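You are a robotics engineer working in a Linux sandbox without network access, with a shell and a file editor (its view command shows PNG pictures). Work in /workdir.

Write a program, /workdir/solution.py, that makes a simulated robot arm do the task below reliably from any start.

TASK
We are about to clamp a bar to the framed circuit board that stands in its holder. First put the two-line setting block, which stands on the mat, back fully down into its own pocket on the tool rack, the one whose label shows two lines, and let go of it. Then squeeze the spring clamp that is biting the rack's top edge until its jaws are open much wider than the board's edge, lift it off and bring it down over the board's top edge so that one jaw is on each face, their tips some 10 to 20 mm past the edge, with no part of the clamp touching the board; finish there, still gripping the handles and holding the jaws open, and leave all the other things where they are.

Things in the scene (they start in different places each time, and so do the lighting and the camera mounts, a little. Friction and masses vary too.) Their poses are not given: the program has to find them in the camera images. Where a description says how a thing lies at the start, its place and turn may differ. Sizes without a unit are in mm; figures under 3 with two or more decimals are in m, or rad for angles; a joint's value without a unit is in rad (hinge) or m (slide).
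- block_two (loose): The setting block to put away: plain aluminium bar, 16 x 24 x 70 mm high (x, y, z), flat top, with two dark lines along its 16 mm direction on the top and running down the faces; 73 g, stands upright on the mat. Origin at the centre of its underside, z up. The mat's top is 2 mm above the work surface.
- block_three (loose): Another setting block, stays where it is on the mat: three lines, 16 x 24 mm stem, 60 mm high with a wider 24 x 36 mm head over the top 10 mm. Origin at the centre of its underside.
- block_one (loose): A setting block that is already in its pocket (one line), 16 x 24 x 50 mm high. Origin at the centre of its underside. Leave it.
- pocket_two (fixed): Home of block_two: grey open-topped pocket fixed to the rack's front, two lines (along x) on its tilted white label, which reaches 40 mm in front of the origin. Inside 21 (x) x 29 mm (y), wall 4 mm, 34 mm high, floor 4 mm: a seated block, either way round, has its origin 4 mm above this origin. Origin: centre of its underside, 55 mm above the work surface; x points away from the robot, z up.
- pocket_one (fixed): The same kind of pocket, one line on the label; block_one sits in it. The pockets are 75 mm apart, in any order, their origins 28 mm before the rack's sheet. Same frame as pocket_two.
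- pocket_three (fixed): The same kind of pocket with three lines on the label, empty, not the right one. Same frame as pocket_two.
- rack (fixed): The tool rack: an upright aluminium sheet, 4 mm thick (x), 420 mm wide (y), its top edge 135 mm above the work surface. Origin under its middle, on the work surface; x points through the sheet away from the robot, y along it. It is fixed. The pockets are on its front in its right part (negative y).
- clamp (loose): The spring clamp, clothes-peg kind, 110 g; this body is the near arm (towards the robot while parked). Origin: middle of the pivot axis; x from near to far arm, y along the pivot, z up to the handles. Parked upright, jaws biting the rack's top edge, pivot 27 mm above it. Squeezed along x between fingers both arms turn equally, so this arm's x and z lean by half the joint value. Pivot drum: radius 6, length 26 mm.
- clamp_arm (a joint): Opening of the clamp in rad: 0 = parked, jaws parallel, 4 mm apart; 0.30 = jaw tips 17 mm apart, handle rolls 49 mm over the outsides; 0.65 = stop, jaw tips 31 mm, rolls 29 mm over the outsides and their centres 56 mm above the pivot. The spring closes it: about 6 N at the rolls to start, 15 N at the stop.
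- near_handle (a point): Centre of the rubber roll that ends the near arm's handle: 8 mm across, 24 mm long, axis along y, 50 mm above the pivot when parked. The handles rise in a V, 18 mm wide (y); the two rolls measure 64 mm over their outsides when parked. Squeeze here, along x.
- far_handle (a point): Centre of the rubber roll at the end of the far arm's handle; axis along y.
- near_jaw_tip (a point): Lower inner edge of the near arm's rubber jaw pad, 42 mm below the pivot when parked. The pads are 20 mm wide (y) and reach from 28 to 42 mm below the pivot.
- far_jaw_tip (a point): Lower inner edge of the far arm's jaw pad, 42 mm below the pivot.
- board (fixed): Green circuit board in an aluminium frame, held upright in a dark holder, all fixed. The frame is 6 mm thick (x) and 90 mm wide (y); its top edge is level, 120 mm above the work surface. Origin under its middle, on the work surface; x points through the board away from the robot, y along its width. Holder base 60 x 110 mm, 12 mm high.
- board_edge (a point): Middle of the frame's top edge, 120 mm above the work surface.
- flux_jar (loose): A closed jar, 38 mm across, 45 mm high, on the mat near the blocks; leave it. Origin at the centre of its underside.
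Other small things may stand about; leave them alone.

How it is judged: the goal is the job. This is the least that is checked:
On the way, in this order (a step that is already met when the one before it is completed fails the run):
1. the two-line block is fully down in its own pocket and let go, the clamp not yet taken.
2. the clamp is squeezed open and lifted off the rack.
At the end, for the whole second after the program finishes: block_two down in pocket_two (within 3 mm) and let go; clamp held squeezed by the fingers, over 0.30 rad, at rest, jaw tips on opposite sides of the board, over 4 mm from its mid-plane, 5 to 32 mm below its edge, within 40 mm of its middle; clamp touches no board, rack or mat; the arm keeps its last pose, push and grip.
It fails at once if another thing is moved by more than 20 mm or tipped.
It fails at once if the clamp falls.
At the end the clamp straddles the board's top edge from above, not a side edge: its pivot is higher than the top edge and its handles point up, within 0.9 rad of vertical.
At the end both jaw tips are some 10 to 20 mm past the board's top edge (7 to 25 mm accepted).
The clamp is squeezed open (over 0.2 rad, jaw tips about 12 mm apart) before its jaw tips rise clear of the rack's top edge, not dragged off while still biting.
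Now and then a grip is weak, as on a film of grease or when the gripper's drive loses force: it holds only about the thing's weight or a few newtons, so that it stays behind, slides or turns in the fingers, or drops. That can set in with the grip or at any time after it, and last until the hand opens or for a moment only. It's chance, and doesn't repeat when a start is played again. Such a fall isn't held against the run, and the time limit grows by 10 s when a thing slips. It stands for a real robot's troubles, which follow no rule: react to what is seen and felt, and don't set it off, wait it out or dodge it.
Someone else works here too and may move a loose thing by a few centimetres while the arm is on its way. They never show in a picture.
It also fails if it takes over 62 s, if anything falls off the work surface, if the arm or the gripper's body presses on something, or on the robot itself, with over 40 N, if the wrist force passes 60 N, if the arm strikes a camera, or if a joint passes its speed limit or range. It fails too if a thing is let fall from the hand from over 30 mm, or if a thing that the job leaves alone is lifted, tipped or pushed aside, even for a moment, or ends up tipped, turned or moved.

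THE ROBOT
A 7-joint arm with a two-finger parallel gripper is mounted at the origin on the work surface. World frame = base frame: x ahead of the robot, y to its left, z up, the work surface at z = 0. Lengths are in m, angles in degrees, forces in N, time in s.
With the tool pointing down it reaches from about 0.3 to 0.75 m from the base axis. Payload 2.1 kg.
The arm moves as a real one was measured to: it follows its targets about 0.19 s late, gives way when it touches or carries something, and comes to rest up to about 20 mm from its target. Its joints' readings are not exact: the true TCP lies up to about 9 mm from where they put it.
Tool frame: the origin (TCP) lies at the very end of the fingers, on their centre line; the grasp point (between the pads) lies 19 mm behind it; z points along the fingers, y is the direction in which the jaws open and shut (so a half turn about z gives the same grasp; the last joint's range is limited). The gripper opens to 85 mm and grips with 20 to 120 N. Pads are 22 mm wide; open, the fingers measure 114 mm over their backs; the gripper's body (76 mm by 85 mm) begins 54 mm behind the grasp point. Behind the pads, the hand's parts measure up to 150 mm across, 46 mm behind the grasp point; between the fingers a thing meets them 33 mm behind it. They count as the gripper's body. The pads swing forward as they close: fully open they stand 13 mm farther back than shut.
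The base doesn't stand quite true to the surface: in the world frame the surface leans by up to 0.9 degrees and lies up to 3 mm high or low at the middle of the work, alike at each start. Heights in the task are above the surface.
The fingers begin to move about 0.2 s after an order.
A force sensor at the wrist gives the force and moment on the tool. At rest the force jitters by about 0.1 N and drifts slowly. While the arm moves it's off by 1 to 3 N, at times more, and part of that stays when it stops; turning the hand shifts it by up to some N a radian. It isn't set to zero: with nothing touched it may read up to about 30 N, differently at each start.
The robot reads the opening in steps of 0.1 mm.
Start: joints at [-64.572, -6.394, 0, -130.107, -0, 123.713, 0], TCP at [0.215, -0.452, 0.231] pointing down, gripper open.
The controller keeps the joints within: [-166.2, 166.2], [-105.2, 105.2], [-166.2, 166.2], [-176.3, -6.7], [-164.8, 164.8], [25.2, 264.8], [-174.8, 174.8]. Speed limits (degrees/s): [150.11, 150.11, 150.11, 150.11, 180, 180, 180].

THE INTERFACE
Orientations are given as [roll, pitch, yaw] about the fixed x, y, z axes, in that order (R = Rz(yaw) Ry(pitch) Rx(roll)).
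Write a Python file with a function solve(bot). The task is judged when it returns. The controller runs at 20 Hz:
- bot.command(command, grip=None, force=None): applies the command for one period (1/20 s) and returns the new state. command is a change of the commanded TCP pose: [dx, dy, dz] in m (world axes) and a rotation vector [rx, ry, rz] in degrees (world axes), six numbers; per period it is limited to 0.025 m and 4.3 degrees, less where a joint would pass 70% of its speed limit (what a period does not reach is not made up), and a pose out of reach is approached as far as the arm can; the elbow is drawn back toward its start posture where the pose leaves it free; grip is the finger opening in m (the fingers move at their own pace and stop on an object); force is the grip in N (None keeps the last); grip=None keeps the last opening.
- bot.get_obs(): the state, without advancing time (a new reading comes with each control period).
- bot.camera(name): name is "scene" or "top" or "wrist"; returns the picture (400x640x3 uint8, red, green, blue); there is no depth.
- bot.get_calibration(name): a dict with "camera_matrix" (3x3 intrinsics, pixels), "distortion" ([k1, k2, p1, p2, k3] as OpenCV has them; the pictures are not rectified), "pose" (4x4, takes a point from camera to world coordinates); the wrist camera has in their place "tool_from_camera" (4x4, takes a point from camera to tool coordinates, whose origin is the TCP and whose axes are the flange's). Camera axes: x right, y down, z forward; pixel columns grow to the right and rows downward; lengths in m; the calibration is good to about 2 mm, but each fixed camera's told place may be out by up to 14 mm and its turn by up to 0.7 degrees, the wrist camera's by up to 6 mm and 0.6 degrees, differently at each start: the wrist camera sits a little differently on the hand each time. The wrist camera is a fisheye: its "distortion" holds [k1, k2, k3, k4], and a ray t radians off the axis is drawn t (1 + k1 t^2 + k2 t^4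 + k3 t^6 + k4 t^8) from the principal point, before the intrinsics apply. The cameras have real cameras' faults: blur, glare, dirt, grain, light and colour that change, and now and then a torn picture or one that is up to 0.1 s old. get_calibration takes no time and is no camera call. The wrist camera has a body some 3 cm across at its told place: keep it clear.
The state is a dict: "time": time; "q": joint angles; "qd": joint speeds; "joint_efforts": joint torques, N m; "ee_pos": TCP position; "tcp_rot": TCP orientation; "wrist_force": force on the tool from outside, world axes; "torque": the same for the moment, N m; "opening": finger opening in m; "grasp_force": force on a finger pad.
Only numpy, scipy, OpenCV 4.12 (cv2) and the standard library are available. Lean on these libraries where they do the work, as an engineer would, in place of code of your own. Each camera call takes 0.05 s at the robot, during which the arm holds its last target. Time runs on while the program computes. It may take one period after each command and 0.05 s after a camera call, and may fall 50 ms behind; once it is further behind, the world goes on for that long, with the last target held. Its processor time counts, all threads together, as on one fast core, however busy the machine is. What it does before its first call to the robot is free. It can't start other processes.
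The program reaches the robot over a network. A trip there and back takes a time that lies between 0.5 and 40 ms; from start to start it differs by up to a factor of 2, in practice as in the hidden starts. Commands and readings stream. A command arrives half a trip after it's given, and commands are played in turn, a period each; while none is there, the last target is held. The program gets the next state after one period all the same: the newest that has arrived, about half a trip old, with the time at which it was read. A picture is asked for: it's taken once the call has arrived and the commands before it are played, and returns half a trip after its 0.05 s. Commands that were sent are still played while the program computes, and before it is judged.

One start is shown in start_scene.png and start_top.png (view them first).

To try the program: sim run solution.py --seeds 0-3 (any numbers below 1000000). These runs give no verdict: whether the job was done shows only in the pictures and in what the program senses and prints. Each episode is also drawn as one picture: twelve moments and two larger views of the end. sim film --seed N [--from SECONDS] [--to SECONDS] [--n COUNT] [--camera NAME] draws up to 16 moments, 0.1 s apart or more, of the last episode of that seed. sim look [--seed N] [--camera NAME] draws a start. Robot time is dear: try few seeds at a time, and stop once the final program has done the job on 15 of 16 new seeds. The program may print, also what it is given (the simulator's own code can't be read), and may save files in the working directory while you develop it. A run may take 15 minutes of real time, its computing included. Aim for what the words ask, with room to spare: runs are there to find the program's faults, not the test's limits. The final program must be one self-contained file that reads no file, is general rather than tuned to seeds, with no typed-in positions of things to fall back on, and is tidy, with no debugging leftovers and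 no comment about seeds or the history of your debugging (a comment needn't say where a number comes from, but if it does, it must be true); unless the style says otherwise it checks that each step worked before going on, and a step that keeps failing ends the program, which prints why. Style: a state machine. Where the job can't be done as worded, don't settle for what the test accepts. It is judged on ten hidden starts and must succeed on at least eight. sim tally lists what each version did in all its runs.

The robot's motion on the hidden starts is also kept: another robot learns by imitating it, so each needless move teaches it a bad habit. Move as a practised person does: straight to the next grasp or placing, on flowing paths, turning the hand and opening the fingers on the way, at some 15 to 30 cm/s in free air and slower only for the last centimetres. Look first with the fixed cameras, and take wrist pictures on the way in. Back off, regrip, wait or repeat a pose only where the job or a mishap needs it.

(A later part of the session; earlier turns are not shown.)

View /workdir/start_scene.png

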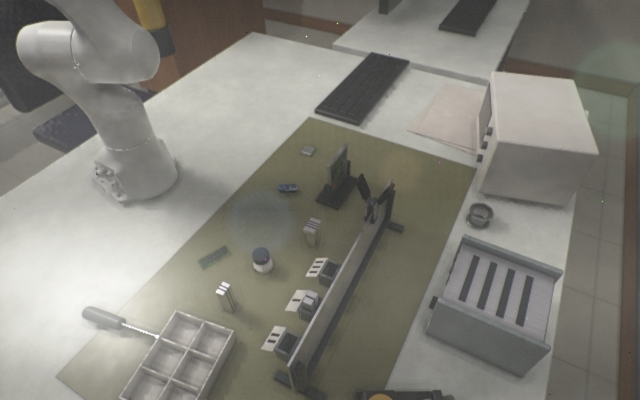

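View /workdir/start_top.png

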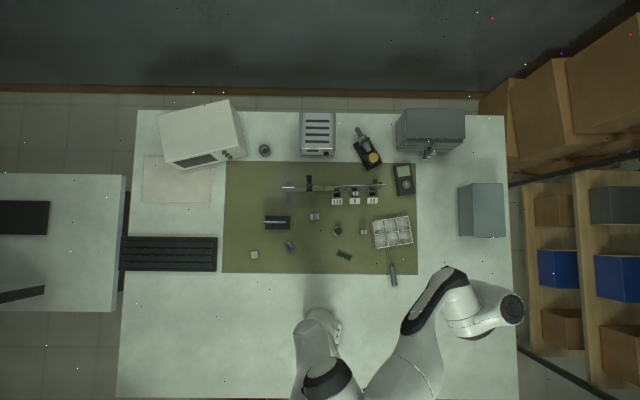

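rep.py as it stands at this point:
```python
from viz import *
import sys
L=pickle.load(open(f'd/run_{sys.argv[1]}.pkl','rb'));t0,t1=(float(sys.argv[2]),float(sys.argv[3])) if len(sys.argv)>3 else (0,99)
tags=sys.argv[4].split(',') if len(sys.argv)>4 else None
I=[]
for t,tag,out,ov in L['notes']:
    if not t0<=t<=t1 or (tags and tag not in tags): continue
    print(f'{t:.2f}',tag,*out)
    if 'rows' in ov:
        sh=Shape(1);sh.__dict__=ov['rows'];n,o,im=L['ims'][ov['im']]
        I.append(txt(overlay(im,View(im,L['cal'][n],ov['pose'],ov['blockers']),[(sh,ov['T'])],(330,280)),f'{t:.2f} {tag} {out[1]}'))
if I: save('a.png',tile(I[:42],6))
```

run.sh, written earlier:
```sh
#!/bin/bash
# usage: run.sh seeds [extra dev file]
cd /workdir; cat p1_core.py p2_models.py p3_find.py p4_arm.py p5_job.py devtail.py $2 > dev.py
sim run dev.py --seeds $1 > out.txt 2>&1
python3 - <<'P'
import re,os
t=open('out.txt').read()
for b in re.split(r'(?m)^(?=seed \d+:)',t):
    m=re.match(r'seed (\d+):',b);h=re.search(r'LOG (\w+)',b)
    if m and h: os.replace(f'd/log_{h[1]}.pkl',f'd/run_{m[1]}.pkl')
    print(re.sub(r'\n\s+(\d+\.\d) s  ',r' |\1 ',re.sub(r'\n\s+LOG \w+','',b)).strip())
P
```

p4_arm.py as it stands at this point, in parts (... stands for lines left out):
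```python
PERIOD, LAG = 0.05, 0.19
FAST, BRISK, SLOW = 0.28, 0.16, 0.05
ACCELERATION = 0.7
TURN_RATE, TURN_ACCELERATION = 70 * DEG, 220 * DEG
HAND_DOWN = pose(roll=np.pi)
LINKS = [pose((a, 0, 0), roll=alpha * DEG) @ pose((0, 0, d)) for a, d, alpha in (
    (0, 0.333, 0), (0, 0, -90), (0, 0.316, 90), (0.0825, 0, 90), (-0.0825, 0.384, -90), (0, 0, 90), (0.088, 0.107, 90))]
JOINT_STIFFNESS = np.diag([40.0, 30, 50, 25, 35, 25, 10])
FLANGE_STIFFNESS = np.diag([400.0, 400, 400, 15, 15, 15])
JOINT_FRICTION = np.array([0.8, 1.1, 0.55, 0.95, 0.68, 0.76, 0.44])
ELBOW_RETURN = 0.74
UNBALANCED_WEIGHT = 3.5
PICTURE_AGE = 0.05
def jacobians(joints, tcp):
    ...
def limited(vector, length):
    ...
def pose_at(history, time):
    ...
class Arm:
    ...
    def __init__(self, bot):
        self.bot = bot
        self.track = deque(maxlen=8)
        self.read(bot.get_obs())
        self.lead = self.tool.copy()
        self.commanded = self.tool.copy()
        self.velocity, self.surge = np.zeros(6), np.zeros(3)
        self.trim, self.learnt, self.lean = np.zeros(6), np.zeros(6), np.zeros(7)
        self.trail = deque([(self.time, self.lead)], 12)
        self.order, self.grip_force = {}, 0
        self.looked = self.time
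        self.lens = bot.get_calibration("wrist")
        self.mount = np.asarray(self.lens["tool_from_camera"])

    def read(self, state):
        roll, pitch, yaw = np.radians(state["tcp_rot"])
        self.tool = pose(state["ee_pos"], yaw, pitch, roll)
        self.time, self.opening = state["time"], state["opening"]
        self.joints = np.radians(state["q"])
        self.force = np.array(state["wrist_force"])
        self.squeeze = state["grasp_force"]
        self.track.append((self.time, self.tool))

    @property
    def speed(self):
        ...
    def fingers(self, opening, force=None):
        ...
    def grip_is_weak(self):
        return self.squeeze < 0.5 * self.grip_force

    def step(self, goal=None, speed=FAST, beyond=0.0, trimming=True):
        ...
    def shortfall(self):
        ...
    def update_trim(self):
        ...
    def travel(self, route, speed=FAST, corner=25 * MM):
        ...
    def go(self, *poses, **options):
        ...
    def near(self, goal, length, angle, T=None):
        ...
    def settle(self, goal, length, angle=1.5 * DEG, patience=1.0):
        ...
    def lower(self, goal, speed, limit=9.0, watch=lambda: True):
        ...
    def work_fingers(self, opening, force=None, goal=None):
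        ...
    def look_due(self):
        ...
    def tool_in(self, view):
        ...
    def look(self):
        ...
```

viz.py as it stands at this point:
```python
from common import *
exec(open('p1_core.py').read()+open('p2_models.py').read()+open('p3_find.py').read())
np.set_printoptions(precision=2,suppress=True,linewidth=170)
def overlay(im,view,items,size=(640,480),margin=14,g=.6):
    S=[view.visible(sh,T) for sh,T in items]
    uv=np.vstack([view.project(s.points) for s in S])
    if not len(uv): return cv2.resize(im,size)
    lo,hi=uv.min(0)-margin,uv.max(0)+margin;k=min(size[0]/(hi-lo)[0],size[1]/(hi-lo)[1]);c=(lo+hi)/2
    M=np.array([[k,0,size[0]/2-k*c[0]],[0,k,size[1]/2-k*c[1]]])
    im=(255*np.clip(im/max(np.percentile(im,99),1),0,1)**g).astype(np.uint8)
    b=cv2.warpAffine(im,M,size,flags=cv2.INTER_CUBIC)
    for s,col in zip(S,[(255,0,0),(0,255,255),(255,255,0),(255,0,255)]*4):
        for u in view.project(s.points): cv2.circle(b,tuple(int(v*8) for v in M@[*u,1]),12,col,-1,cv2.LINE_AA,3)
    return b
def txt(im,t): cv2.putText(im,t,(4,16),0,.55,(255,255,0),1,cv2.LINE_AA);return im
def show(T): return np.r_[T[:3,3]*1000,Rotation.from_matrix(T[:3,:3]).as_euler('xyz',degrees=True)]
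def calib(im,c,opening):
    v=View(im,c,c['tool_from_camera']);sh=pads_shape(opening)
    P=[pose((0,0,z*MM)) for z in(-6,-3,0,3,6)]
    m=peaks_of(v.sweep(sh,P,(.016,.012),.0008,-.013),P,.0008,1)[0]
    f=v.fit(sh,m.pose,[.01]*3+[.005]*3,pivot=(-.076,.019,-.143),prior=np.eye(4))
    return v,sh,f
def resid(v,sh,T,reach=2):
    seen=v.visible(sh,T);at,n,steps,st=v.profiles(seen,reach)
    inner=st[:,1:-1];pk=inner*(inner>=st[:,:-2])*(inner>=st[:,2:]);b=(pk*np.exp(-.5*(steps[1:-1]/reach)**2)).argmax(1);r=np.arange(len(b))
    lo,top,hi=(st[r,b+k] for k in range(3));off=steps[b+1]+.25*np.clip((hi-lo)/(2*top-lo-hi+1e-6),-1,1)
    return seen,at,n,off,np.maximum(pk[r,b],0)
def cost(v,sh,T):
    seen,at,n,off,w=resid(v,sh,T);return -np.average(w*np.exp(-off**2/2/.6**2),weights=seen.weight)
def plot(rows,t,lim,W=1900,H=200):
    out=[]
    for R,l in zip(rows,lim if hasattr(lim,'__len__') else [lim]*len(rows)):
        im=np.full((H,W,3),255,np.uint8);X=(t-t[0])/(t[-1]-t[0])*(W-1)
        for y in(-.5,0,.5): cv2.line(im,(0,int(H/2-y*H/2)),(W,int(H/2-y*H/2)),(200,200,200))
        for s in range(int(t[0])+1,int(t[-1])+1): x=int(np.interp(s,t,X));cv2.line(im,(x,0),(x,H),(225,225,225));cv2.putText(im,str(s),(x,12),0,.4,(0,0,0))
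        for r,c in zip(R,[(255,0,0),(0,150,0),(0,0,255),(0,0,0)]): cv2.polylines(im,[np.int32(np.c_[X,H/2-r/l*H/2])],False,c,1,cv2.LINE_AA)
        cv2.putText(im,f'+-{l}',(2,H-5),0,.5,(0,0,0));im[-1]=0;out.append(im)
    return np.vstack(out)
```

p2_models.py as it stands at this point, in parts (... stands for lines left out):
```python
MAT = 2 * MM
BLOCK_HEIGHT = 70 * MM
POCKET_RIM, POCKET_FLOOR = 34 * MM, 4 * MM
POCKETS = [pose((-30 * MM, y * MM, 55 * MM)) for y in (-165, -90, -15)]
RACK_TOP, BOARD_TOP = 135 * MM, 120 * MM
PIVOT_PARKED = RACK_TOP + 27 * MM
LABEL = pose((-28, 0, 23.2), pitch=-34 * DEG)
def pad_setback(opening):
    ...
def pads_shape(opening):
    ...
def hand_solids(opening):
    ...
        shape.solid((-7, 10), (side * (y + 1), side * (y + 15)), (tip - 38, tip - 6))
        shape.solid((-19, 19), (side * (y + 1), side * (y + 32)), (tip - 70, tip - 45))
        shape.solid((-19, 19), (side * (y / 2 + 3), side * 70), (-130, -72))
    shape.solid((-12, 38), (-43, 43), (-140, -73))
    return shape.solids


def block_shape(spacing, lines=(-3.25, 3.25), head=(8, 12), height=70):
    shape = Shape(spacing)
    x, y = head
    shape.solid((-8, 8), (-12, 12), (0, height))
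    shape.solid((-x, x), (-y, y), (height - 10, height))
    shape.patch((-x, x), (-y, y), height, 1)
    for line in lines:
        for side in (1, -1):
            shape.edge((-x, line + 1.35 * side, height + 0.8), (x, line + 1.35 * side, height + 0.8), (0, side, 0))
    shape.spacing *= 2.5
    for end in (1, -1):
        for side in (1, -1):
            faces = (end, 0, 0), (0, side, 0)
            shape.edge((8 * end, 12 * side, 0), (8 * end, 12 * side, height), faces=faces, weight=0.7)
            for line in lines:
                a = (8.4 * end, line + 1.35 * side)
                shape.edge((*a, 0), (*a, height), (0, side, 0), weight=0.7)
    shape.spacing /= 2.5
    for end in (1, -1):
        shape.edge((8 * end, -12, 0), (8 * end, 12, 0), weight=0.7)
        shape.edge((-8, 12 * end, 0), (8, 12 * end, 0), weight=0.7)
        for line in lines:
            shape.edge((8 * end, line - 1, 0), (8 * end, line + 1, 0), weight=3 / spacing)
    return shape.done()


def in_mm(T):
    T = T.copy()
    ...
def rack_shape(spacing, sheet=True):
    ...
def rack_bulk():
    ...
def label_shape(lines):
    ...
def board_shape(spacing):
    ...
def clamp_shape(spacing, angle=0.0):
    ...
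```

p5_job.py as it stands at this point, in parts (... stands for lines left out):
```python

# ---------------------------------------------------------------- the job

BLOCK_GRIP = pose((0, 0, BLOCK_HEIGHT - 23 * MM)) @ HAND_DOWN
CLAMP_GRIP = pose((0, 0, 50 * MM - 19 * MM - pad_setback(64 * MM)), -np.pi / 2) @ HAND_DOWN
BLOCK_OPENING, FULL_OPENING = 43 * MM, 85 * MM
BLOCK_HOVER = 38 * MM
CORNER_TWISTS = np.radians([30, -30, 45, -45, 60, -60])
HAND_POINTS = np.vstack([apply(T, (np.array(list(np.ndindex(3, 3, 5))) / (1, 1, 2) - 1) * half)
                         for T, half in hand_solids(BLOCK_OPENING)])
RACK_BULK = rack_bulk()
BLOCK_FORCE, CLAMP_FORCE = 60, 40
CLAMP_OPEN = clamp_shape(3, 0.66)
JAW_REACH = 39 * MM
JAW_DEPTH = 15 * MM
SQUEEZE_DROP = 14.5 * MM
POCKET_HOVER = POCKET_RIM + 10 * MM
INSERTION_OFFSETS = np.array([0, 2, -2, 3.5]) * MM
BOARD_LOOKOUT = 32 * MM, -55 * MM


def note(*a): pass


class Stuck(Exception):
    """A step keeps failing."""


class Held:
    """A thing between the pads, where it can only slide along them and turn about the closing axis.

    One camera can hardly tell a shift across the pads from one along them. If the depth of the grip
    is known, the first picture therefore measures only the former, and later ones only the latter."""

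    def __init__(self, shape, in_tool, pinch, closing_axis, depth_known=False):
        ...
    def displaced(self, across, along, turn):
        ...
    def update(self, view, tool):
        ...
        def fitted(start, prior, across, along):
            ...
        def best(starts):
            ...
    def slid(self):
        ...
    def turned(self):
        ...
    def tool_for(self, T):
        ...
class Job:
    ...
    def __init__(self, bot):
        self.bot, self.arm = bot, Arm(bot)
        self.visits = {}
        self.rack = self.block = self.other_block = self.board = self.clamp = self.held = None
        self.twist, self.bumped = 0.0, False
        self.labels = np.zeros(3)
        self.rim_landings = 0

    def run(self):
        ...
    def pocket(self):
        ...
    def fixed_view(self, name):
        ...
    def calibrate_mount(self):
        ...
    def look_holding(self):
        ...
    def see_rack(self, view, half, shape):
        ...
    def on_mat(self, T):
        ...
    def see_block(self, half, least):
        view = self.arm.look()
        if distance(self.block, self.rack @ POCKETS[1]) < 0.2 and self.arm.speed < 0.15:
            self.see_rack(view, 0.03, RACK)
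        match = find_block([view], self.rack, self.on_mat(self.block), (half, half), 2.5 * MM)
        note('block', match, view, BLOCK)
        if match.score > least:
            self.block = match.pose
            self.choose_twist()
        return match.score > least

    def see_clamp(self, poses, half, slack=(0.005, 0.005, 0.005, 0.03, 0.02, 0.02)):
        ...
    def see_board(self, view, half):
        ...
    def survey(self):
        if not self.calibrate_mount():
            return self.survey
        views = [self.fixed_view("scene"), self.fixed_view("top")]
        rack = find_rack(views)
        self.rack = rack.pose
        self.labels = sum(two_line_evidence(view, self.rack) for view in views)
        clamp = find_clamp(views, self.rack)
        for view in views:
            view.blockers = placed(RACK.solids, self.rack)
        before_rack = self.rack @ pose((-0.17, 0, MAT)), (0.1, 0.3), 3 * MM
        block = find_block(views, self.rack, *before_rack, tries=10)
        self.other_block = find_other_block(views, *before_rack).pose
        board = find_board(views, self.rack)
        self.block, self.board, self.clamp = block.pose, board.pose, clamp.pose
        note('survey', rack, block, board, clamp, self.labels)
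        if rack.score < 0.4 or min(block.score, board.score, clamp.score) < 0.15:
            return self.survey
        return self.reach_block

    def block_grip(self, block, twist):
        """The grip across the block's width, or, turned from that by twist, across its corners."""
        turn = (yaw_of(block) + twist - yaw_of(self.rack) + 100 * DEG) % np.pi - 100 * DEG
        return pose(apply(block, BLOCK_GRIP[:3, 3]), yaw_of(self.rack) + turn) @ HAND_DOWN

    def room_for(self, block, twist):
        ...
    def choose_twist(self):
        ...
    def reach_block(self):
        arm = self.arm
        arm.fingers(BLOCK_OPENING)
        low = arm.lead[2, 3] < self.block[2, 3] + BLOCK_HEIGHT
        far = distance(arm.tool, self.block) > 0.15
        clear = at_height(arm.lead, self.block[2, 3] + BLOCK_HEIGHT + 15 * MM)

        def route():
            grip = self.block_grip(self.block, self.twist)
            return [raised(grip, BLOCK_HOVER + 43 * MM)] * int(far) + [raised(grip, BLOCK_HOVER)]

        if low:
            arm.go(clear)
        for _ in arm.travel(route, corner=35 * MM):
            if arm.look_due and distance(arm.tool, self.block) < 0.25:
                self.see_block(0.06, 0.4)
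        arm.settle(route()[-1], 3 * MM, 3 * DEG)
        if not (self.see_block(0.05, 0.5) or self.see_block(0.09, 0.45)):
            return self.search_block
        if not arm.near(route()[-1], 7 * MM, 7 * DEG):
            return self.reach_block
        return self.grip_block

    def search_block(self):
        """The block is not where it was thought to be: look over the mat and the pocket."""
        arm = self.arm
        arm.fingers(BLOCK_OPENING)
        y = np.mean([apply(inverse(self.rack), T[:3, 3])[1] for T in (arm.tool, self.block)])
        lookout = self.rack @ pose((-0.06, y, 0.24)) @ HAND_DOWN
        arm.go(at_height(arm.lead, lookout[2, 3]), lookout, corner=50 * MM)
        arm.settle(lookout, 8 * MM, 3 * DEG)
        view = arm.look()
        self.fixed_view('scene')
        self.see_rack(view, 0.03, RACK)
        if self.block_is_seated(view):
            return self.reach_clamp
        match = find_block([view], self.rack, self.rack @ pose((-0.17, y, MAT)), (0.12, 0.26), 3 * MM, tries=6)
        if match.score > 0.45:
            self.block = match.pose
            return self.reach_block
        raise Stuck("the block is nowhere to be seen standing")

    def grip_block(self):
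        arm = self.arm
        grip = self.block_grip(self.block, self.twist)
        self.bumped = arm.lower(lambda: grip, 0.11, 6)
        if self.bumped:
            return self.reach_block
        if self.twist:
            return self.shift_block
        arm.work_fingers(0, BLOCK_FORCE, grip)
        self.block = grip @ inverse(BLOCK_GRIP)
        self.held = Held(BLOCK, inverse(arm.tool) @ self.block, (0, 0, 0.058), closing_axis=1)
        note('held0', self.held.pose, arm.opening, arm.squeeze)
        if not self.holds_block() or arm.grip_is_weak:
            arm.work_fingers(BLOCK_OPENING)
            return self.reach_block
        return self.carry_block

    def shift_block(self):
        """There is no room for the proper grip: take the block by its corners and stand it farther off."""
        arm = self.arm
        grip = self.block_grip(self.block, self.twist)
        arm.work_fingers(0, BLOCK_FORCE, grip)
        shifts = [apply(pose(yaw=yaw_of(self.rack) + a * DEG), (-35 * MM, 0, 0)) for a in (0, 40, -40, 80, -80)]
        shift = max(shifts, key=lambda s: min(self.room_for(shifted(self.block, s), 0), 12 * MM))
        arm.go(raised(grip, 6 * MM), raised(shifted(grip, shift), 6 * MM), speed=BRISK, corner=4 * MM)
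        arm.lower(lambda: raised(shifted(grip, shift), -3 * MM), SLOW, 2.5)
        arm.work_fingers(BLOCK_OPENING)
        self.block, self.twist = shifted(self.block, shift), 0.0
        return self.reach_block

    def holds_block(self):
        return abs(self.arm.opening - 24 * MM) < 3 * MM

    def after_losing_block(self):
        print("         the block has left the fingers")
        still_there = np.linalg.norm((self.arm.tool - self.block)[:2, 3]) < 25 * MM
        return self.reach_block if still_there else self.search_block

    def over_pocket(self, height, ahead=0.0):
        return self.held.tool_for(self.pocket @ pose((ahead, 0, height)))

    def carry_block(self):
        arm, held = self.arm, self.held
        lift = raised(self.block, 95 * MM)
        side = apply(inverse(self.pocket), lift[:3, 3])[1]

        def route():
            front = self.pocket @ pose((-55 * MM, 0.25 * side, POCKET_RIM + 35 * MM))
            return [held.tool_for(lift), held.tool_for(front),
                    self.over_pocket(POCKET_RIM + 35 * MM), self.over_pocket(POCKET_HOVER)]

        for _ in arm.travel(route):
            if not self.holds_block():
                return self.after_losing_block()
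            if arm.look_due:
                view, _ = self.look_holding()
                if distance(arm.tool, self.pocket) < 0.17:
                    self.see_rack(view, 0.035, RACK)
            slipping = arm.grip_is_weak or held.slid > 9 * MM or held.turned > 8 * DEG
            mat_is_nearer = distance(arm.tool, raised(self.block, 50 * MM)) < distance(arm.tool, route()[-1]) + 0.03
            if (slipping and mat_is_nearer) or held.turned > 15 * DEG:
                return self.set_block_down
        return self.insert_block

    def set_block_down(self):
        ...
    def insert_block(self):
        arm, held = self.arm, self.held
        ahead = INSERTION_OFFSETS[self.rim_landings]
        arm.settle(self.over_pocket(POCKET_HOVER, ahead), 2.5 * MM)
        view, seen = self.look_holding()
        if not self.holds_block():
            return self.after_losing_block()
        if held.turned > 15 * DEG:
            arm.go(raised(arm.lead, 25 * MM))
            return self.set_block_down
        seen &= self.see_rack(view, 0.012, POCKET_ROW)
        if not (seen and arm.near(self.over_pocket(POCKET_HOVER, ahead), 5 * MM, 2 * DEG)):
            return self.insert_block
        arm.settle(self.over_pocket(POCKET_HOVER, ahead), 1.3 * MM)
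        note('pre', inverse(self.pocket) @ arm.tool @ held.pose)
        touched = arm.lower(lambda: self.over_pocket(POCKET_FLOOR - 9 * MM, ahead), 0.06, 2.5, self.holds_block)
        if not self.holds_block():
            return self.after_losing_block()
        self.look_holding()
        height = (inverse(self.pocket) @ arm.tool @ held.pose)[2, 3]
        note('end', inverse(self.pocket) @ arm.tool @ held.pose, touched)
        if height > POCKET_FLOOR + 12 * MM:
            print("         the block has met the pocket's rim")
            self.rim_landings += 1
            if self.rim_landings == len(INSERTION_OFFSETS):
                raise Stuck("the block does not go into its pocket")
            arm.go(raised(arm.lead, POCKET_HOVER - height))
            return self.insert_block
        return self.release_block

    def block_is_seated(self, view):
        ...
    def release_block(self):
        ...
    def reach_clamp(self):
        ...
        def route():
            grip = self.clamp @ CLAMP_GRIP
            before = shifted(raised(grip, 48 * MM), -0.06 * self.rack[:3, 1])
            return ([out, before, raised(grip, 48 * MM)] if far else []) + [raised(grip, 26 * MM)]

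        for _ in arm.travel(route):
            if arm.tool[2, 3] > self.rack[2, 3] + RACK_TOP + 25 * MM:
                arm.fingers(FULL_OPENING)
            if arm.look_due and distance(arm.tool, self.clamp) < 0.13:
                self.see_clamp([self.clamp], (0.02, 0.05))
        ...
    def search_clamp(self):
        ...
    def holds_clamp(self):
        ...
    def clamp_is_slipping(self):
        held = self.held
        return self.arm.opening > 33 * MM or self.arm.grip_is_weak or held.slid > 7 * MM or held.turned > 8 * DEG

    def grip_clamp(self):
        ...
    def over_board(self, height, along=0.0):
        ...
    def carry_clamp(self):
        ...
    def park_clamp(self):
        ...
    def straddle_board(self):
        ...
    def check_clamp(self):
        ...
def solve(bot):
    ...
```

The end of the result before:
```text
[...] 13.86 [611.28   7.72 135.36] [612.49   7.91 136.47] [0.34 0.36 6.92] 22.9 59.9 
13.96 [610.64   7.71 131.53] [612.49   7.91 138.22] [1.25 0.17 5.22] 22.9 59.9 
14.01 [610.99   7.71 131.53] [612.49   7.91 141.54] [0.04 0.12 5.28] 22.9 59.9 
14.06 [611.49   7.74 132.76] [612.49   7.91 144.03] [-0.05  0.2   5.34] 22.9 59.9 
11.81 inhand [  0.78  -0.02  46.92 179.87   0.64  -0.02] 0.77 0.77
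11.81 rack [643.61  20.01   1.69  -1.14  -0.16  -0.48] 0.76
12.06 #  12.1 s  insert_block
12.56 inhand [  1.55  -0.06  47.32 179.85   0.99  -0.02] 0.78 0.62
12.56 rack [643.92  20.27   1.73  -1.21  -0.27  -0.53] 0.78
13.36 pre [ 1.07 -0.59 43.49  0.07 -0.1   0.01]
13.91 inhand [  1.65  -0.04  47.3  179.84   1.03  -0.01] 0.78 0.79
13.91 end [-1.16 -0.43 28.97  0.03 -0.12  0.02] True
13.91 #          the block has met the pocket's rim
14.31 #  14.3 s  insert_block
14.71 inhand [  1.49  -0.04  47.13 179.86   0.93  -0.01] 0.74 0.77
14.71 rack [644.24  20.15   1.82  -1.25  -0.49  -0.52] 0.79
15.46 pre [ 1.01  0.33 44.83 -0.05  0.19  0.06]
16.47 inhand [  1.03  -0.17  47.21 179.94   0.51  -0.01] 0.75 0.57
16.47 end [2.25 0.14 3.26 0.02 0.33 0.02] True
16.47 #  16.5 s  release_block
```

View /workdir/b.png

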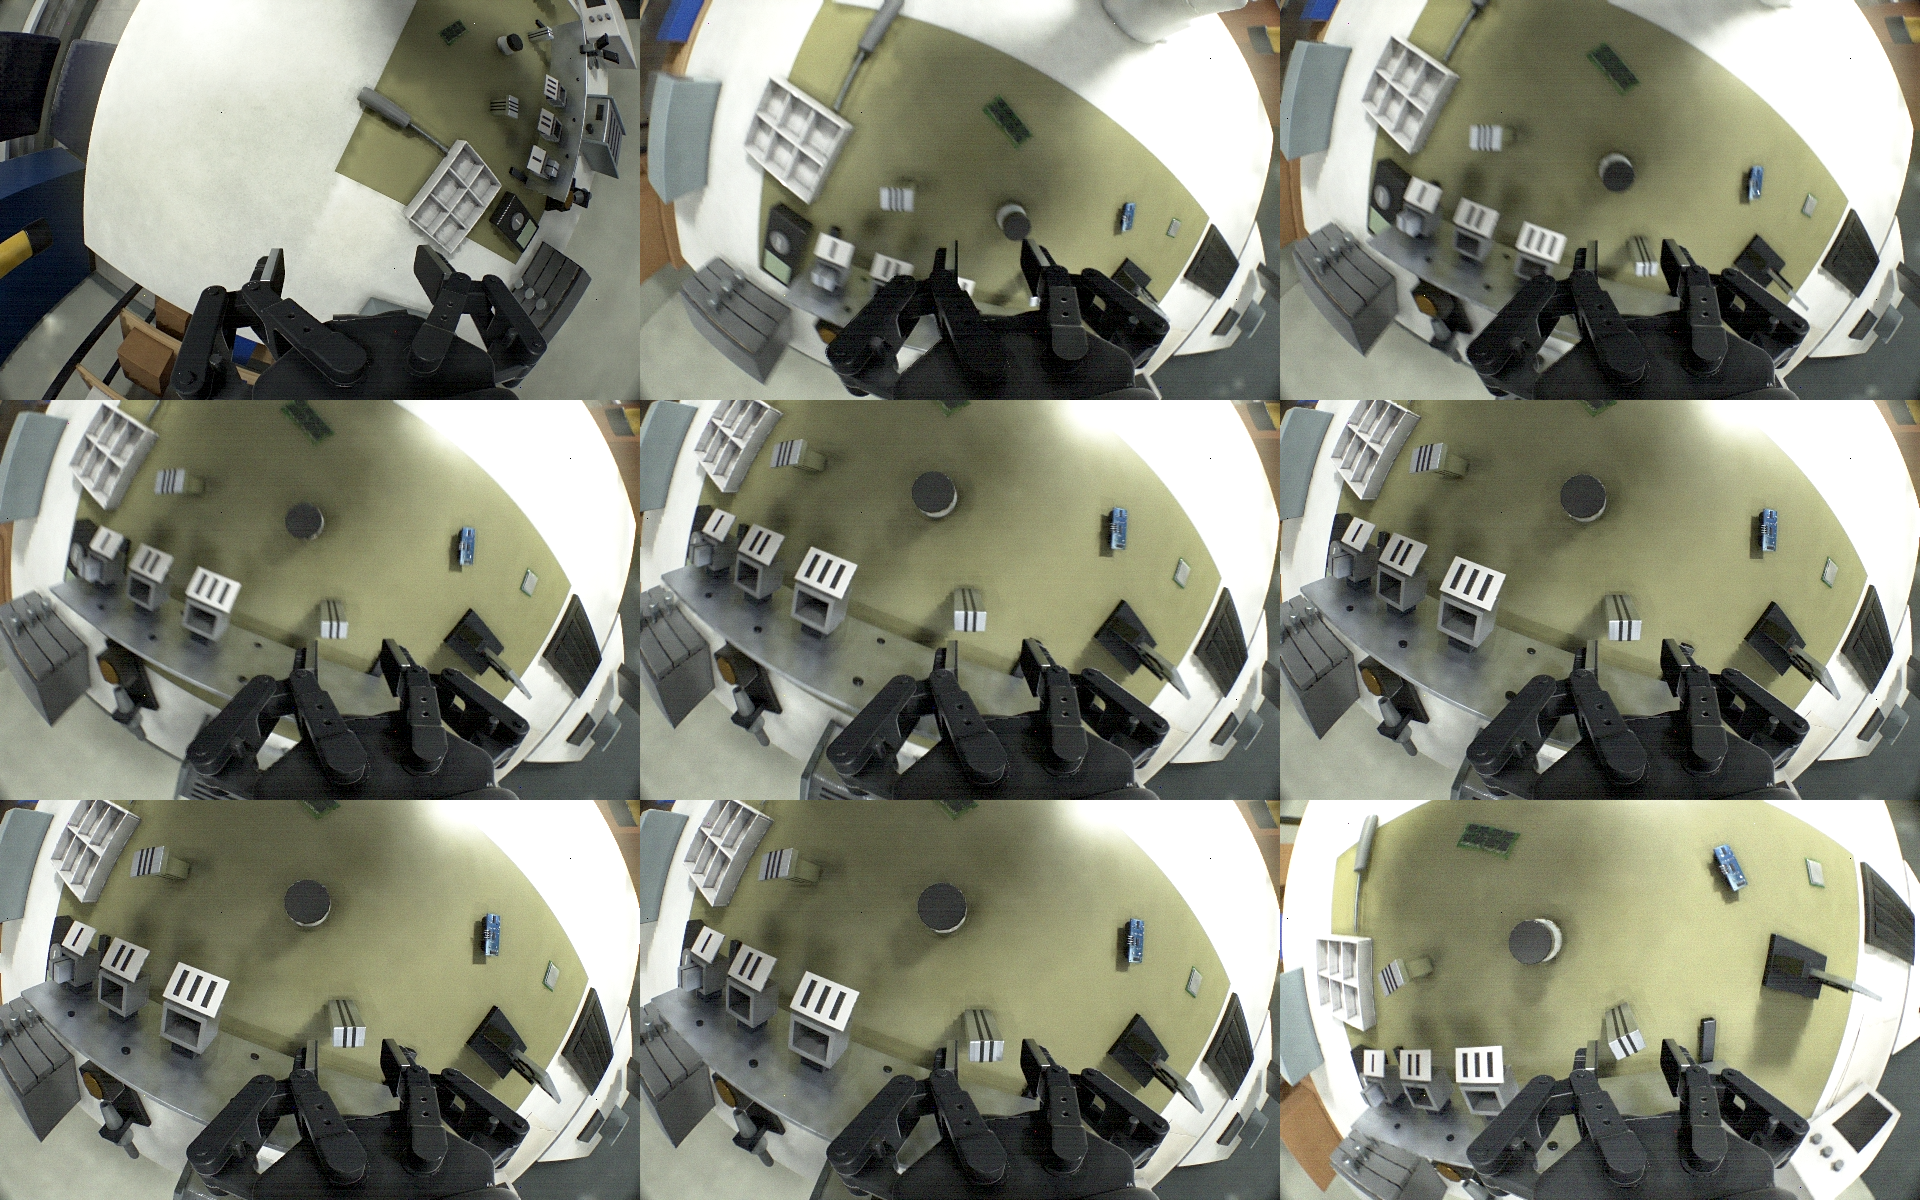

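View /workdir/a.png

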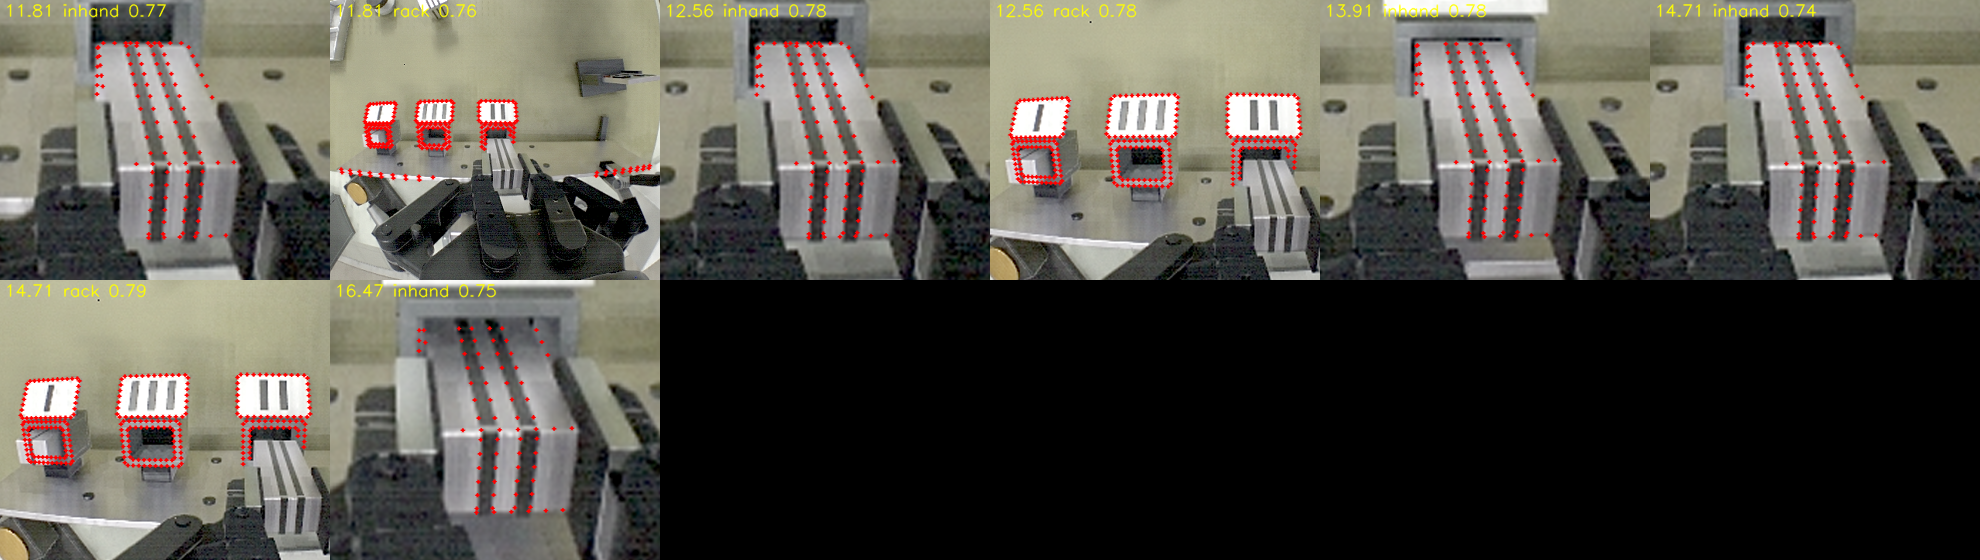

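```bash
cd /workdir; cat > t9.py <<'E'
from viz import *
import sys
for s in eval(sys.argv[1]):
    L=pickle.load(open(f'd/run_{s}.pkl','rb'));N=L['notes'];p=[n for n in N if n[1]=='pre']
    if not p: continue
    t0=p[0][0];ti=[n[0] for n in N if n[1]=='#' and 'insert' in n[2][0]][0];O=[o for o in L['obs'] if t0-.01<=o['time']<t0+1.6];h=[n for n in N if n[1]=='inhand' and n[0]<=t0][-1][2][0][:3]*MM
    P=np.array([apply(toolT(o),h) for o in O])*1e3;P=P-P[0]+p[0][2][0][:3];k=P[:,2].argmin()
    f=lambda j:np.interp([-43,-40,-36,-33,-28,-20,-10],-np.minimum.accumulate(P[:k,2]),P[:k,j])
    print(s,round(t0-ti,2),f(0),f(1),'Fxy',np.abs(np.array([o['wrist_force'] for o in O[:k]])-O[0]['wrist_force']).max(0))
E
python3 t9.py "range(16,35)"
```

```text
16 0.51 [-0.79 -0.9  -1.14 -1.23 -1.19 -0.74 -0.05] [-0.23 -0.2  -0.14 -0.13 -0.21 -0.38 -0.46] Fxy [1.35 0.78 4.21]
17 1.42 [ 0.72  0.32 -0.7  -1.05 -0.74 -0.13  0.01] [0.18 0.22 0.61 0.76 0.73 0.46 0.09] Fxy [0.77 0.84 1.74]
18 0.7 [ 0.1  -0.2  -0.75 -0.84 -0.34  0.2   0.05] [ 0.27  0.54  0.88  0.94  0.61 -0.04 -0.45] Fxy [0.83 0.42 4.39]
19 0.76 [ 0.49  0.3  -0.63 -1.11 -1.09 -0.58 -0.37] [-0.49 -0.46 -0.16 -0.01 -0.11 -0.36 -0.39] Fxy [1.17 0.73 2.86]
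20 0.8 [ 0.1   0.08 -0.5  -0.8  -0.63 -0.08 -0.02] [-0.29  0.04  0.39  0.54  0.49  0.04 -0.42] Fxy [0.79 0.68 4.38]
21 1.2 [ 0.23  0.21 -0.65 -1.05 -0.88 -0.25  0.03] [-0.2  -0.15 -0.    0.02 -0.01 -0.07 -0.12] Fxy [0.66 0.52 3.68]
22 1.15 [ 0.28  0.15 -0.49 -0.94 -1.09 -0.39 -0.24] [0.21 0.27 0.46 0.57 0.52 0.23 0.04] Fxy [0.98 0.55 4.5 ]
23 0.75 [ 0.47  0.4  -0.64 -1.13 -0.84 -0.7  -0.76] [ 0.05 -0.18 -0.3  -0.3  -0.34 -0.4  -0.5 ] Fxy [0.71 0.43 1.68]
24 0.35 [0.26 0.49 0.58 0.54 0.44 0.27 0.07] [-1.11 -0.92 -0.53 -0.37 -0.41 -0.85 -1.21] Fxy [0.92 0.83 3.97]
25 0.5 [0.75 1.55 1.4  1.19 0.92 0.66 0.53] [-0.59 -0.79 -0.86 -0.9  -0.91 -1.07 -1.14] Fxy [0.46 0.23 0.88]
26 0.55 [ 0.29 -0.19 -0.87 -1.02 -0.9  -0.47 -0.06] [ 0.53  0.42  0.31  0.29  0.27  0.12 -0.29] Fxy [0.63 0.96 0.94]
27 1.0 [ 0.6   0.49  0.12 -0.07 -0.12 -0.    0.14] [-0.42 -0.43 -0.44 -0.39 -0.4  -0.41 -0.39] Fxy [0.96 0.45 0.9 ]
28 0.8 [ 0.15 -0.2  -0.75 -0.95 -1.03 -0.71 -0.25] [-1.11 -1.02 -0.95 -0.91 -0.87 -0.91 -0.93] Fxy [1.93 0.62 3.84]
29 1.15 [ 0.14 -1.18 -1.8  -1.82 -1.41 -1.26 -1.1 ] [0.54 0.84 0.95 0.91 0.7  0.55 0.24] Fxy [1.44 1.16 7.06]
30 0.7 [ 0.7   0.16 -0.48 -0.7  -0.83 -0.7  -0.45] [-0.67 -0.78 -0.79 -0.78 -0.79 -0.75 -0.68] Fxy [0.53 0.35 0.97]
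31 1.01 [ 0.47  0.16 -0.45 -0.7  -0.76 -0.53 -0.11] [ 0.32  0.41  0.45  0.44  0.34  0.18 -0.1 ] Fxy [1.14 0.51 3.08]
32 1.0 [ 0.3  -0.06 -0.66 -0.86 -0.81 -0.44 -0.04] [-0.67 -0.4  -0.02  0.15  0.27  0.34  0.29] Fxy [0.74 0.6  0.53]
33 1.3 [ 0.53 -1.44 -2.17 -2.03 -0.98 -0.98 -0.98] [-0.53 -0.6  -0.64 -0.68 -0.68 -0.68 -0.68] Fxy [ 2.07  0.39 16.57]
34 0.5 [ 0.09  0.27  0.06 -0.12 -0.32 -0.41 -0.39] [-1.05 -1.1  -1.11 -1.07 -0.95 -0.8  -0.85] Fxy [0.66 0.33 3.61]
```

```bash
cd /workdir; python3 - <<'E'
s=open('p4_arm.py').read()
s=s.replace("        return self.squeeze < 0.5 * self.grip_force","        \"\"\"The pads have pressed too little for more than a moment.\"\"\"\n        return self.time > self.last_firm + 0.18")
s=s.replace('''        self.squeeze = state["grasp_force"]
''','''        self.squeeze = state["grasp_force"]
        if self.squeeze >= 0.5 * self.grip_force:
            self.last_firm = self.time
''').replace("        self.order, self.grip_force = {}, 0\n","").replace("        self.track = deque(maxlen=8)\n","        self.track = deque(maxlen=8)\n        self.order, self.grip_force, self.last_firm = {}, 0.0, 0.0\n")
open('p4_arm.py','w').write(s)

s=open('p2_models.py').read()
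s=s.replace('''def block_shape''','''def hand_points(opening):
    """Points all over the hand, its camera and the wrist above it, in the tool frame."""
    shape = Shape(1)
    shape.solid((-38, 38), (-43, 43), (-170, -73))
    shape.solid((-92, -38), (3, 35), (-170, -125))
    shape.solid((-50, 50), (-50, 50), (-230, -170))
    grid = np.array(list(np.ndindex(4, 4, 5))) / (1.5, 1.5, 2) - 1
    return np.vstack([apply(T, grid * half) for T, half in hand_solids(opening) + shape.solids])


def block_shape''')
open('p2_models.py','w').write(s)

s=open('p5_job.py').read()
a=s.index('BLOCK_GRIP =');b=s.index('CLAMP_GRIP =');s=s[:a]+s[b:]
a=s.index('CORNER_TWISTS =');b=s.index('RACK_BULK =')
s=s[:a]+'''Style = namedtuple("Style", "twist lean")
STYLES = [Style(0, lean) for lean in (0, 12, 22)] + [
    Style(twist, lean) for lean in (0, 15) for twist in (30, -30, 45, -45, 60, -60)]
HAND_POINTS = hand_points(BLOCK_OPENING)
CLAMP_BULK = [(pose((0, 0, 20 * MM)), np.array([36, 22, 38]) * MM)]
'''+s[b:]
s=s.replace("self.twist, self.bumped = 0.0, False","self.style, self.blocked = STYLES[0], []")
s=s.replace("if distance(self.block, self.rack @ POCKETS[1]) < 0.2 and self.arm.speed < 0.15:","if apply(inverse(self.rack), self.block[:3, 3])[0] > -0.13 and self.arm.speed < 0.15:")
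s=s.replace('''            self.block = match.pose
            self.choose_twist()
''','''            self.set_block(match.pose)
''')
s=s.replace("self.block, self.board, self.clamp = block.pose, board.pose, clamp.pose\n","self.board, self.clamp = board.pose, clamp.pose\n        self.set_block(block.pose)\n")
s=s.replace('''            self.block = match.pose
            return self.reach_block''','''            self.set_block(match.pose)
            return self.reach_block''')
a=s.index('    def block_grip');b=s.index('        for _ in arm.travel(route, corner=35')
s=s[:a]+'''    def set_block(self, T):
        """Note the block's pose, the way round that faces the rack, and choose a grip that has room."""
        self.block = T if T[:3, 0] @ self.rack[:3, 0] > 0 else T @ pose(yaw=np.pi)
        if self.style in self.blocked or self.room_for(self.block, self.style) < 3 * MM:
            best = -np.inf
            for style in (style for style in STYLES if style not in self.blocked):
                room = self.room_for(self.block, style)
                if room > best:
                    self.style, best = style, room
                if best > 6 * MM:
                    break
        note('room', self.style, self.room_for(self.block, self.style) * 1e3)

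    def room_for(self, block, style):
        """How near the hand would come to other things on its way down to this grip."""
        things = (placed(RACK_BULK, self.rack) + placed(CLAMP_BULK, self.clamp)
                  + placed(BOARD.solids, self.board) + placed(OTHER_BLOCK.solids, self.other_block))
        points = [apply(block_grip(block, style, back * MM), HAND_POINTS) for back in (0, 20)]
        return clearance(np.vstack(points), things)

    def past_clamp(self, T):
        """T, drawn back from the rack if the hand would otherwise pass close to the parked clamp."""
        x, y, _ = apply(inverse(self.clamp), T[:3, 3])
        return shifted(T, self.rack[:3, 0] * min(0, -0.12 - x)) if y > -0.11 else T

    def reach_block(self):
        arm = self.arm
        arm.fingers(BLOCK_OPENING)
        far = distance(arm.tool, self.block) > 0.15

        def route():
            high, hover = (block_grip(self.block, self.style, back) for back in (80 * MM, BLOCK_HOVER))
            return [self.past_clamp(high), hover] if far else [hover]

        between_fingers = BLOCK_HEIGHT + self.block[2, 3] - arm.lead[2, 3]
        if between_fingers > 0:
            arm.go(arm.lead @ pose((0, 0, -between_fingers - 15 * MM)))
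'''+s[b:]
s=s.replace("class Held:",'''def block_grip(block, style, back=0.0):
    """The tool pose for gripping the block, drawn back along the fingers by back. Untwisted, the
    pads take its width; twisted, its corners. The hand leans toward its camera."""
    pinch = block @ pose(BLOCK_PINCH, style.twist * DEG, -style.lean * DEG)
    return pinch @ pose((0, 0, back - 12 * MM)) @ HAND_DOWN


class Held:''').replace("BLOCK_HOVER =","BLOCK_PINCH = 0, 0, BLOCK_HEIGHT - 11 * MM\nBLOCK_HOVER =")
s=s.replace("arm.settle(route()[-1], 3 * MM, 3 * DEG)","arm.settle(route()[-1], 4 * MM, 3 * DEG)")
a=s.index('    def grip_block');b=s.index('    def holds_block')
s=s[:a]+'''    def grip_block(self):
        arm = self.arm
        grip = block_grip(self.block, self.style)
        if arm.lower(lambda: grip, 0.11, 5):
            print("         the hand has met something")
            self.blocked.append(self.style)
            return self.reach_block
        arm.work_fingers(0, BLOCK_FORCE, grip)
        if self.style.twist:
            return self.shift_block
        self.held = Held(BLOCK, inverse(arm.tool) @ self.block, BLOCK_PINCH, closing_axis=1)
        note('held0', self.held.pose, arm.opening, arm.squeeze)
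        if not self.holds_block() or arm.grip_is_weak:
            arm.work_fingers(BLOCK_OPENING)
            return self.reach_block
        return self.carry_block

    def shift_block(self):
        """There was no room for the proper grip: stand the block, held by its corners, farther off."""
        arm = self.arm
        grip = block_grip(self.block, self.style)
        shifts = [apply(pose(yaw=yaw_of(self.rack) + a * DEG), (-35 * MM, 0, 0)) for a in (0, 40, -40, 80, -80)]
        shift = max(shifts, key=lambda s: min(self.room_for(shifted(self.block, s), STYLES[0]), 12 * MM))
        arm.go(raised(grip, 6 * MM), raised(shifted(grip, shift), 6 * MM), speed=BRISK, corner=4 * MM)
        arm.lower(lambda: raised(shifted(grip, shift), -3 * MM), SLOW, 2.5)
        arm.work_fingers(BLOCK_OPENING)
        self.style, self.blocked = STYLES[0], []
        self.set_block(shifted(self.block, shift))
        return self.reach_block

'''+s[b:]
a=s.index('    def carry_block');b=s.index("        note('pre'")
s=s[:a]+'''    def over_block_place(self):
        return self.past_clamp(self.block @ pose((-95 * MM * np.tan(self.style.lean * DEG), 0, 95 * MM)))

    def carry_block(self):
        arm, held = self.arm, self.held
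        lift = self.over_block_place()
        side = apply(inverse(self.pocket), lift[:3, 3])[1]

        def route():
            front = self.pocket @ pose((-55 * MM, 0.25 * side, POCKET_RIM + 35 * MM))
            return [held.tool_for(lift), held.tool_for(front), self.over_pocket(POCKET_RIM + 30 * MM)]

        for _ in arm.travel(route):
            if not self.holds_block():
                return self.after_losing_block()
            if arm.look_due:
                view, _ = self.look_holding()
                if distance(arm.tool, self.pocket) < 0.17:
                    self.see_rack(view, 0.035, RACK)
            to_pocket = distance(arm.lead, route()[-1])
            mat_is_nearer = distance(arm.tool, raised(self.block, 50 * MM)) < to_pocket + 0.03
            if held.turned > 15 * DEG or (mat_is_nearer and (arm.grip_is_weak or held.slid > 12 * MM)):
                return self.set_block_down
            if to_pocket < 8 * MM:
                break
        return self.insert_block

    def set_block_down(self):
        """Stand the block where it came from, to take it afresh."""
        arm, held = self.arm, self.held
        print("         the grip on the block is not sound")
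        offset = (arm.tool @ held.pose - self.block)[:3, 3]
        way = [self.over_block_place()] if np.linalg.norm(offset[:2]) > 40 * MM else []
        way.append(raised(self.block, np.clip(offset[2], 0, 14 * MM)))
        for _ in arm.travel(lambda: [held.tool_for(T) for T in way], BRISK):
            if not self.holds_block():
                return self.after_losing_block()
            if arm.look_due:
                self.look_holding()
        arm.lower(lambda: held.tool_for(raised(self.block, -5 * MM)), SLOW, 2.5, self.holds_block)
        if not self.holds_block():
            return self.after_losing_block()
        arm.work_fingers(BLOCK_OPENING)
        return self.reach_block

    def insert_block(self):
        """Come down slowly, still measuring, and go on into the pocket once the block is in line."""
        arm, held = self.arm, self.held
        ahead = INSERTION_OFFSETS[self.rim_landings]
        deadline, seen = arm.time + 3, False
        while True:
            x, y, height = (inverse(self.pocket) @ arm.tool @ held.pose)[:3, 3]
            miss = np.hypot(x - ahead, y)
            if seen and height < POCKET_RIM + 18 * MM and (miss < 1.2 * MM or arm.time > deadline):
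                break
            if arm.time > deadline + 1:
                raise Stuck("the block and its pocket cannot be seen together")
            lead_height = (inverse(self.pocket) @ arm.lead @ held.pose)[2, 3]
            aim = max(lead_height - 8 * MM, POCKET_RIM + 6 * MM)
            arm.step(self.over_pocket(aim, ahead), BRISK)
            if not self.holds_block():
                return self.after_losing_block()
            if arm.look_due:
                view, seen = self.look_holding()
                seen &= self.see_rack(view, 0.015, POCKET_ROW)
            if held.turned > 15 * DEG:
                arm.go(raised(arm.lead, 25 * MM))
                return self.set_block_down
'''+s[b:]
s=s.replace("POCKET_FLOOR - 9 * MM, ahead), 0.06,","POCKET_FLOOR - 9 * MM, ahead), SLOW,")
s=s.replace("arm.go(raised(arm.lead, POCKET_HOVER - height))","arm.go(raised(arm.lead, POCKET_RIM + 22 * MM - height))").replace("POCKET_HOVER = POCKET_RIM + 10 * MM\n","")
s=s.replace("held.slid > 7 * MM or held.turned > 8 * DEG","held.slid > 9 * MM or held.turned > 12 * DEG")
open('p5_job.py','w').write(s)
E
./run.sh 35 | grep -v drawn; python3 rep.py 35 0 12 room,held0,inhand,pre,end,seat; ./run.sh 36-43 | grep -v drawn; python3 t9.py "range(35,44)"
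```

```text

seed 35: ran (19.95 s, 1.34 s of it while the program computed)
  peaks (forces smoothed over 0.04 s; joint_speed as a share of its limit): {'wrist_N': 5.73, 'joint_speed': 0.7}; upsets: ['block_two was moved 22 mm at 2.7 s']
  printed: |0.0 survey |0.0 reach_block |4.5 grip_block |5.8 carry_block |8.1 insert_block |10.1 release_block |10.7 reach_clamp |13.0 grip_clamp |14.6 carry_clamp |16.9 straddle_board |18.2 check_clamp
1 run

seed 36: ran (20.05 s, 1.56 s of it while the program computed)
  peaks (forces smoothed over 0.04 s; joint_speed as a share of its limit): {'wrist_N': 6.56, 'joint_speed': 0.61}
  printed: |0.0 survey |0.0 reach_block |4.6 grip_block |6.0 carry_block |8.3 insert_block |10.3 release_block |10.8 reach_clamp |13.2 grip_clamp |14.7 carry_clamp |17.0 straddle_board |18.4 check_clamp
seed 37: ran (19.72 s, 1.67 s of it while the program computed)
  peaks (forces smoothed over 0.04 s; joint_speed as a share of its limit): {'wrist_N': 3.09, 'joint_speed': 0.55}
  printed: |0.0 survey |0.0 reach_block |3.7 grip_block |5.0 carry_block |6.8 insert_block |9.0 release_block |9.5 reach_clamp |12.1 grip_clamp |13.6 carry_clamp |16.5 straddle_board |18.1 check_clamp
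seed 38: ran (19.67 s, 1.35 s of it while the program computed)
  peaks (forces smoothed over 0.04 s; joint_speed as a share of its limit): {'wrist_N': 8.85, 'joint_speed': 0.55}; upsets: ['block_two was moved 34 mm at 2.5 s']
  printed: |0.0 survey |0.0 reach_block |4.3 grip_block |5.7 carry_block |7.7 insert_block |9.5 release_block |10.0 reach_clamp |12.4 grip_clamp |14.0 carry_clamp |16.5 straddle_board |18.0 check_clamp
seed 39: ran (26.05 s, 1.57 s of it while the program computed)
  peaks (forces smoothed over 0.04 s; joint_speed as a share of its limit): {'wrist_N': 9.41, 'joint_speed': 0.5}
  printed: |0.0 survey |0.0 reach_block |4.6 grip_block |6.0 carry_block |6.3 set_block_down
             the grip on the block is not sound |8.7 reach_block |9.8 grip_block |11.1 carry_block |13.5 insert_block |15.7 release_block |16.2 reach_clamp |18.6 grip_clamp |20.2 carry_clamp |22.9 straddle_board |24.2 check_clamp
seed 40: ran (22.14 s, 1.23 s of it while the program computed)
  peaks (forces smoothed over 0.04 s; joint_speed as a share of its limit): {'wrist_N': 7.06, 'joint_speed': 0.54}
  printed: |0.0 survey |0.0 reach_block |5.0 grip_block |6.3 carry_block |9.0 insert_block |11.8 release_block |12.4 reach_clamp |14.7 grip_clamp |16.2 carry_clamp |18.7 straddle_board |20.3 check_clamp
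seed 41: ran (20.26 s, 1.26 s of it while the program computed)
  peaks (forces smoothed over 0.04 s; joint_speed as a share of its limit): {'wrist_N': 6.99, 'joint_speed': 0.54}; upsets: ['block_two was moved 15 mm at 2.4 s']
  printed: |0.0 survey |0.0 reach_block |4.5 grip_block |5.8 carry_block |7.7 insert_block |9.7 release_block |10.2 reach_clamp |13.2 grip_clamp |14.8 carry_clamp |17.1 straddle_board |18.4 check_clamp
seed 42: ran (20.37 s, 1.41 s of it while the program computed)
  peaks (forces smoothed over 0.04 s; joint_speed as a share of its limit): {'wrist_N': 8.95, 'joint_speed': 0.55}
  printed: |0.0 survey |0.0 reach_block |4.6 grip_block |6.0 carry_block |8.3 insert_block |10.1 release_block |10.6 reach_clamp |13.2 grip_clamp |14.7 carry_clamp |17.2 straddle_board |18.6 check_clamp
seed 43: ran (19.5 s, 1.32 s of it while the program computed)
  peaks (forces smoothed over 0.04 s; joint_speed as a share of its limit): {'wrist_N': 7.22, 'joint_speed': 0.54}
  printed: |0.0 survey |0.0 reach_block |4.1 grip_block |5.5 carry_block |7.6 insert_block |9.5 release_block |10.0 reach_clamp |12.4 grip_clamp |14.0 carry_clamp |16.3 straddle_board |17.7 check_clamp
8 run
Traceback (most recent call last):
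  File "/workdir/rep.py", line 3, in <module>
    L=pickle.load(open(f'd/run_{sys.argv[1]}.pkl','rb'));t0,t1=(float(sys.argv[2]),float(sys.argv[3])) if len(sys.argv)>3 else (0,99)
ModuleNotFoundError: No module named 'program'
Traceback (most recent call last):
  File "/workdir/t9.py", line 4, in <module>
    L=pickle.load(open(f'd/run_{s}.pkl','rb'));N=L['notes'];p=[n for n in N if n[1]=='pre']
ModuleNotFoundError: No module named 'program'
```

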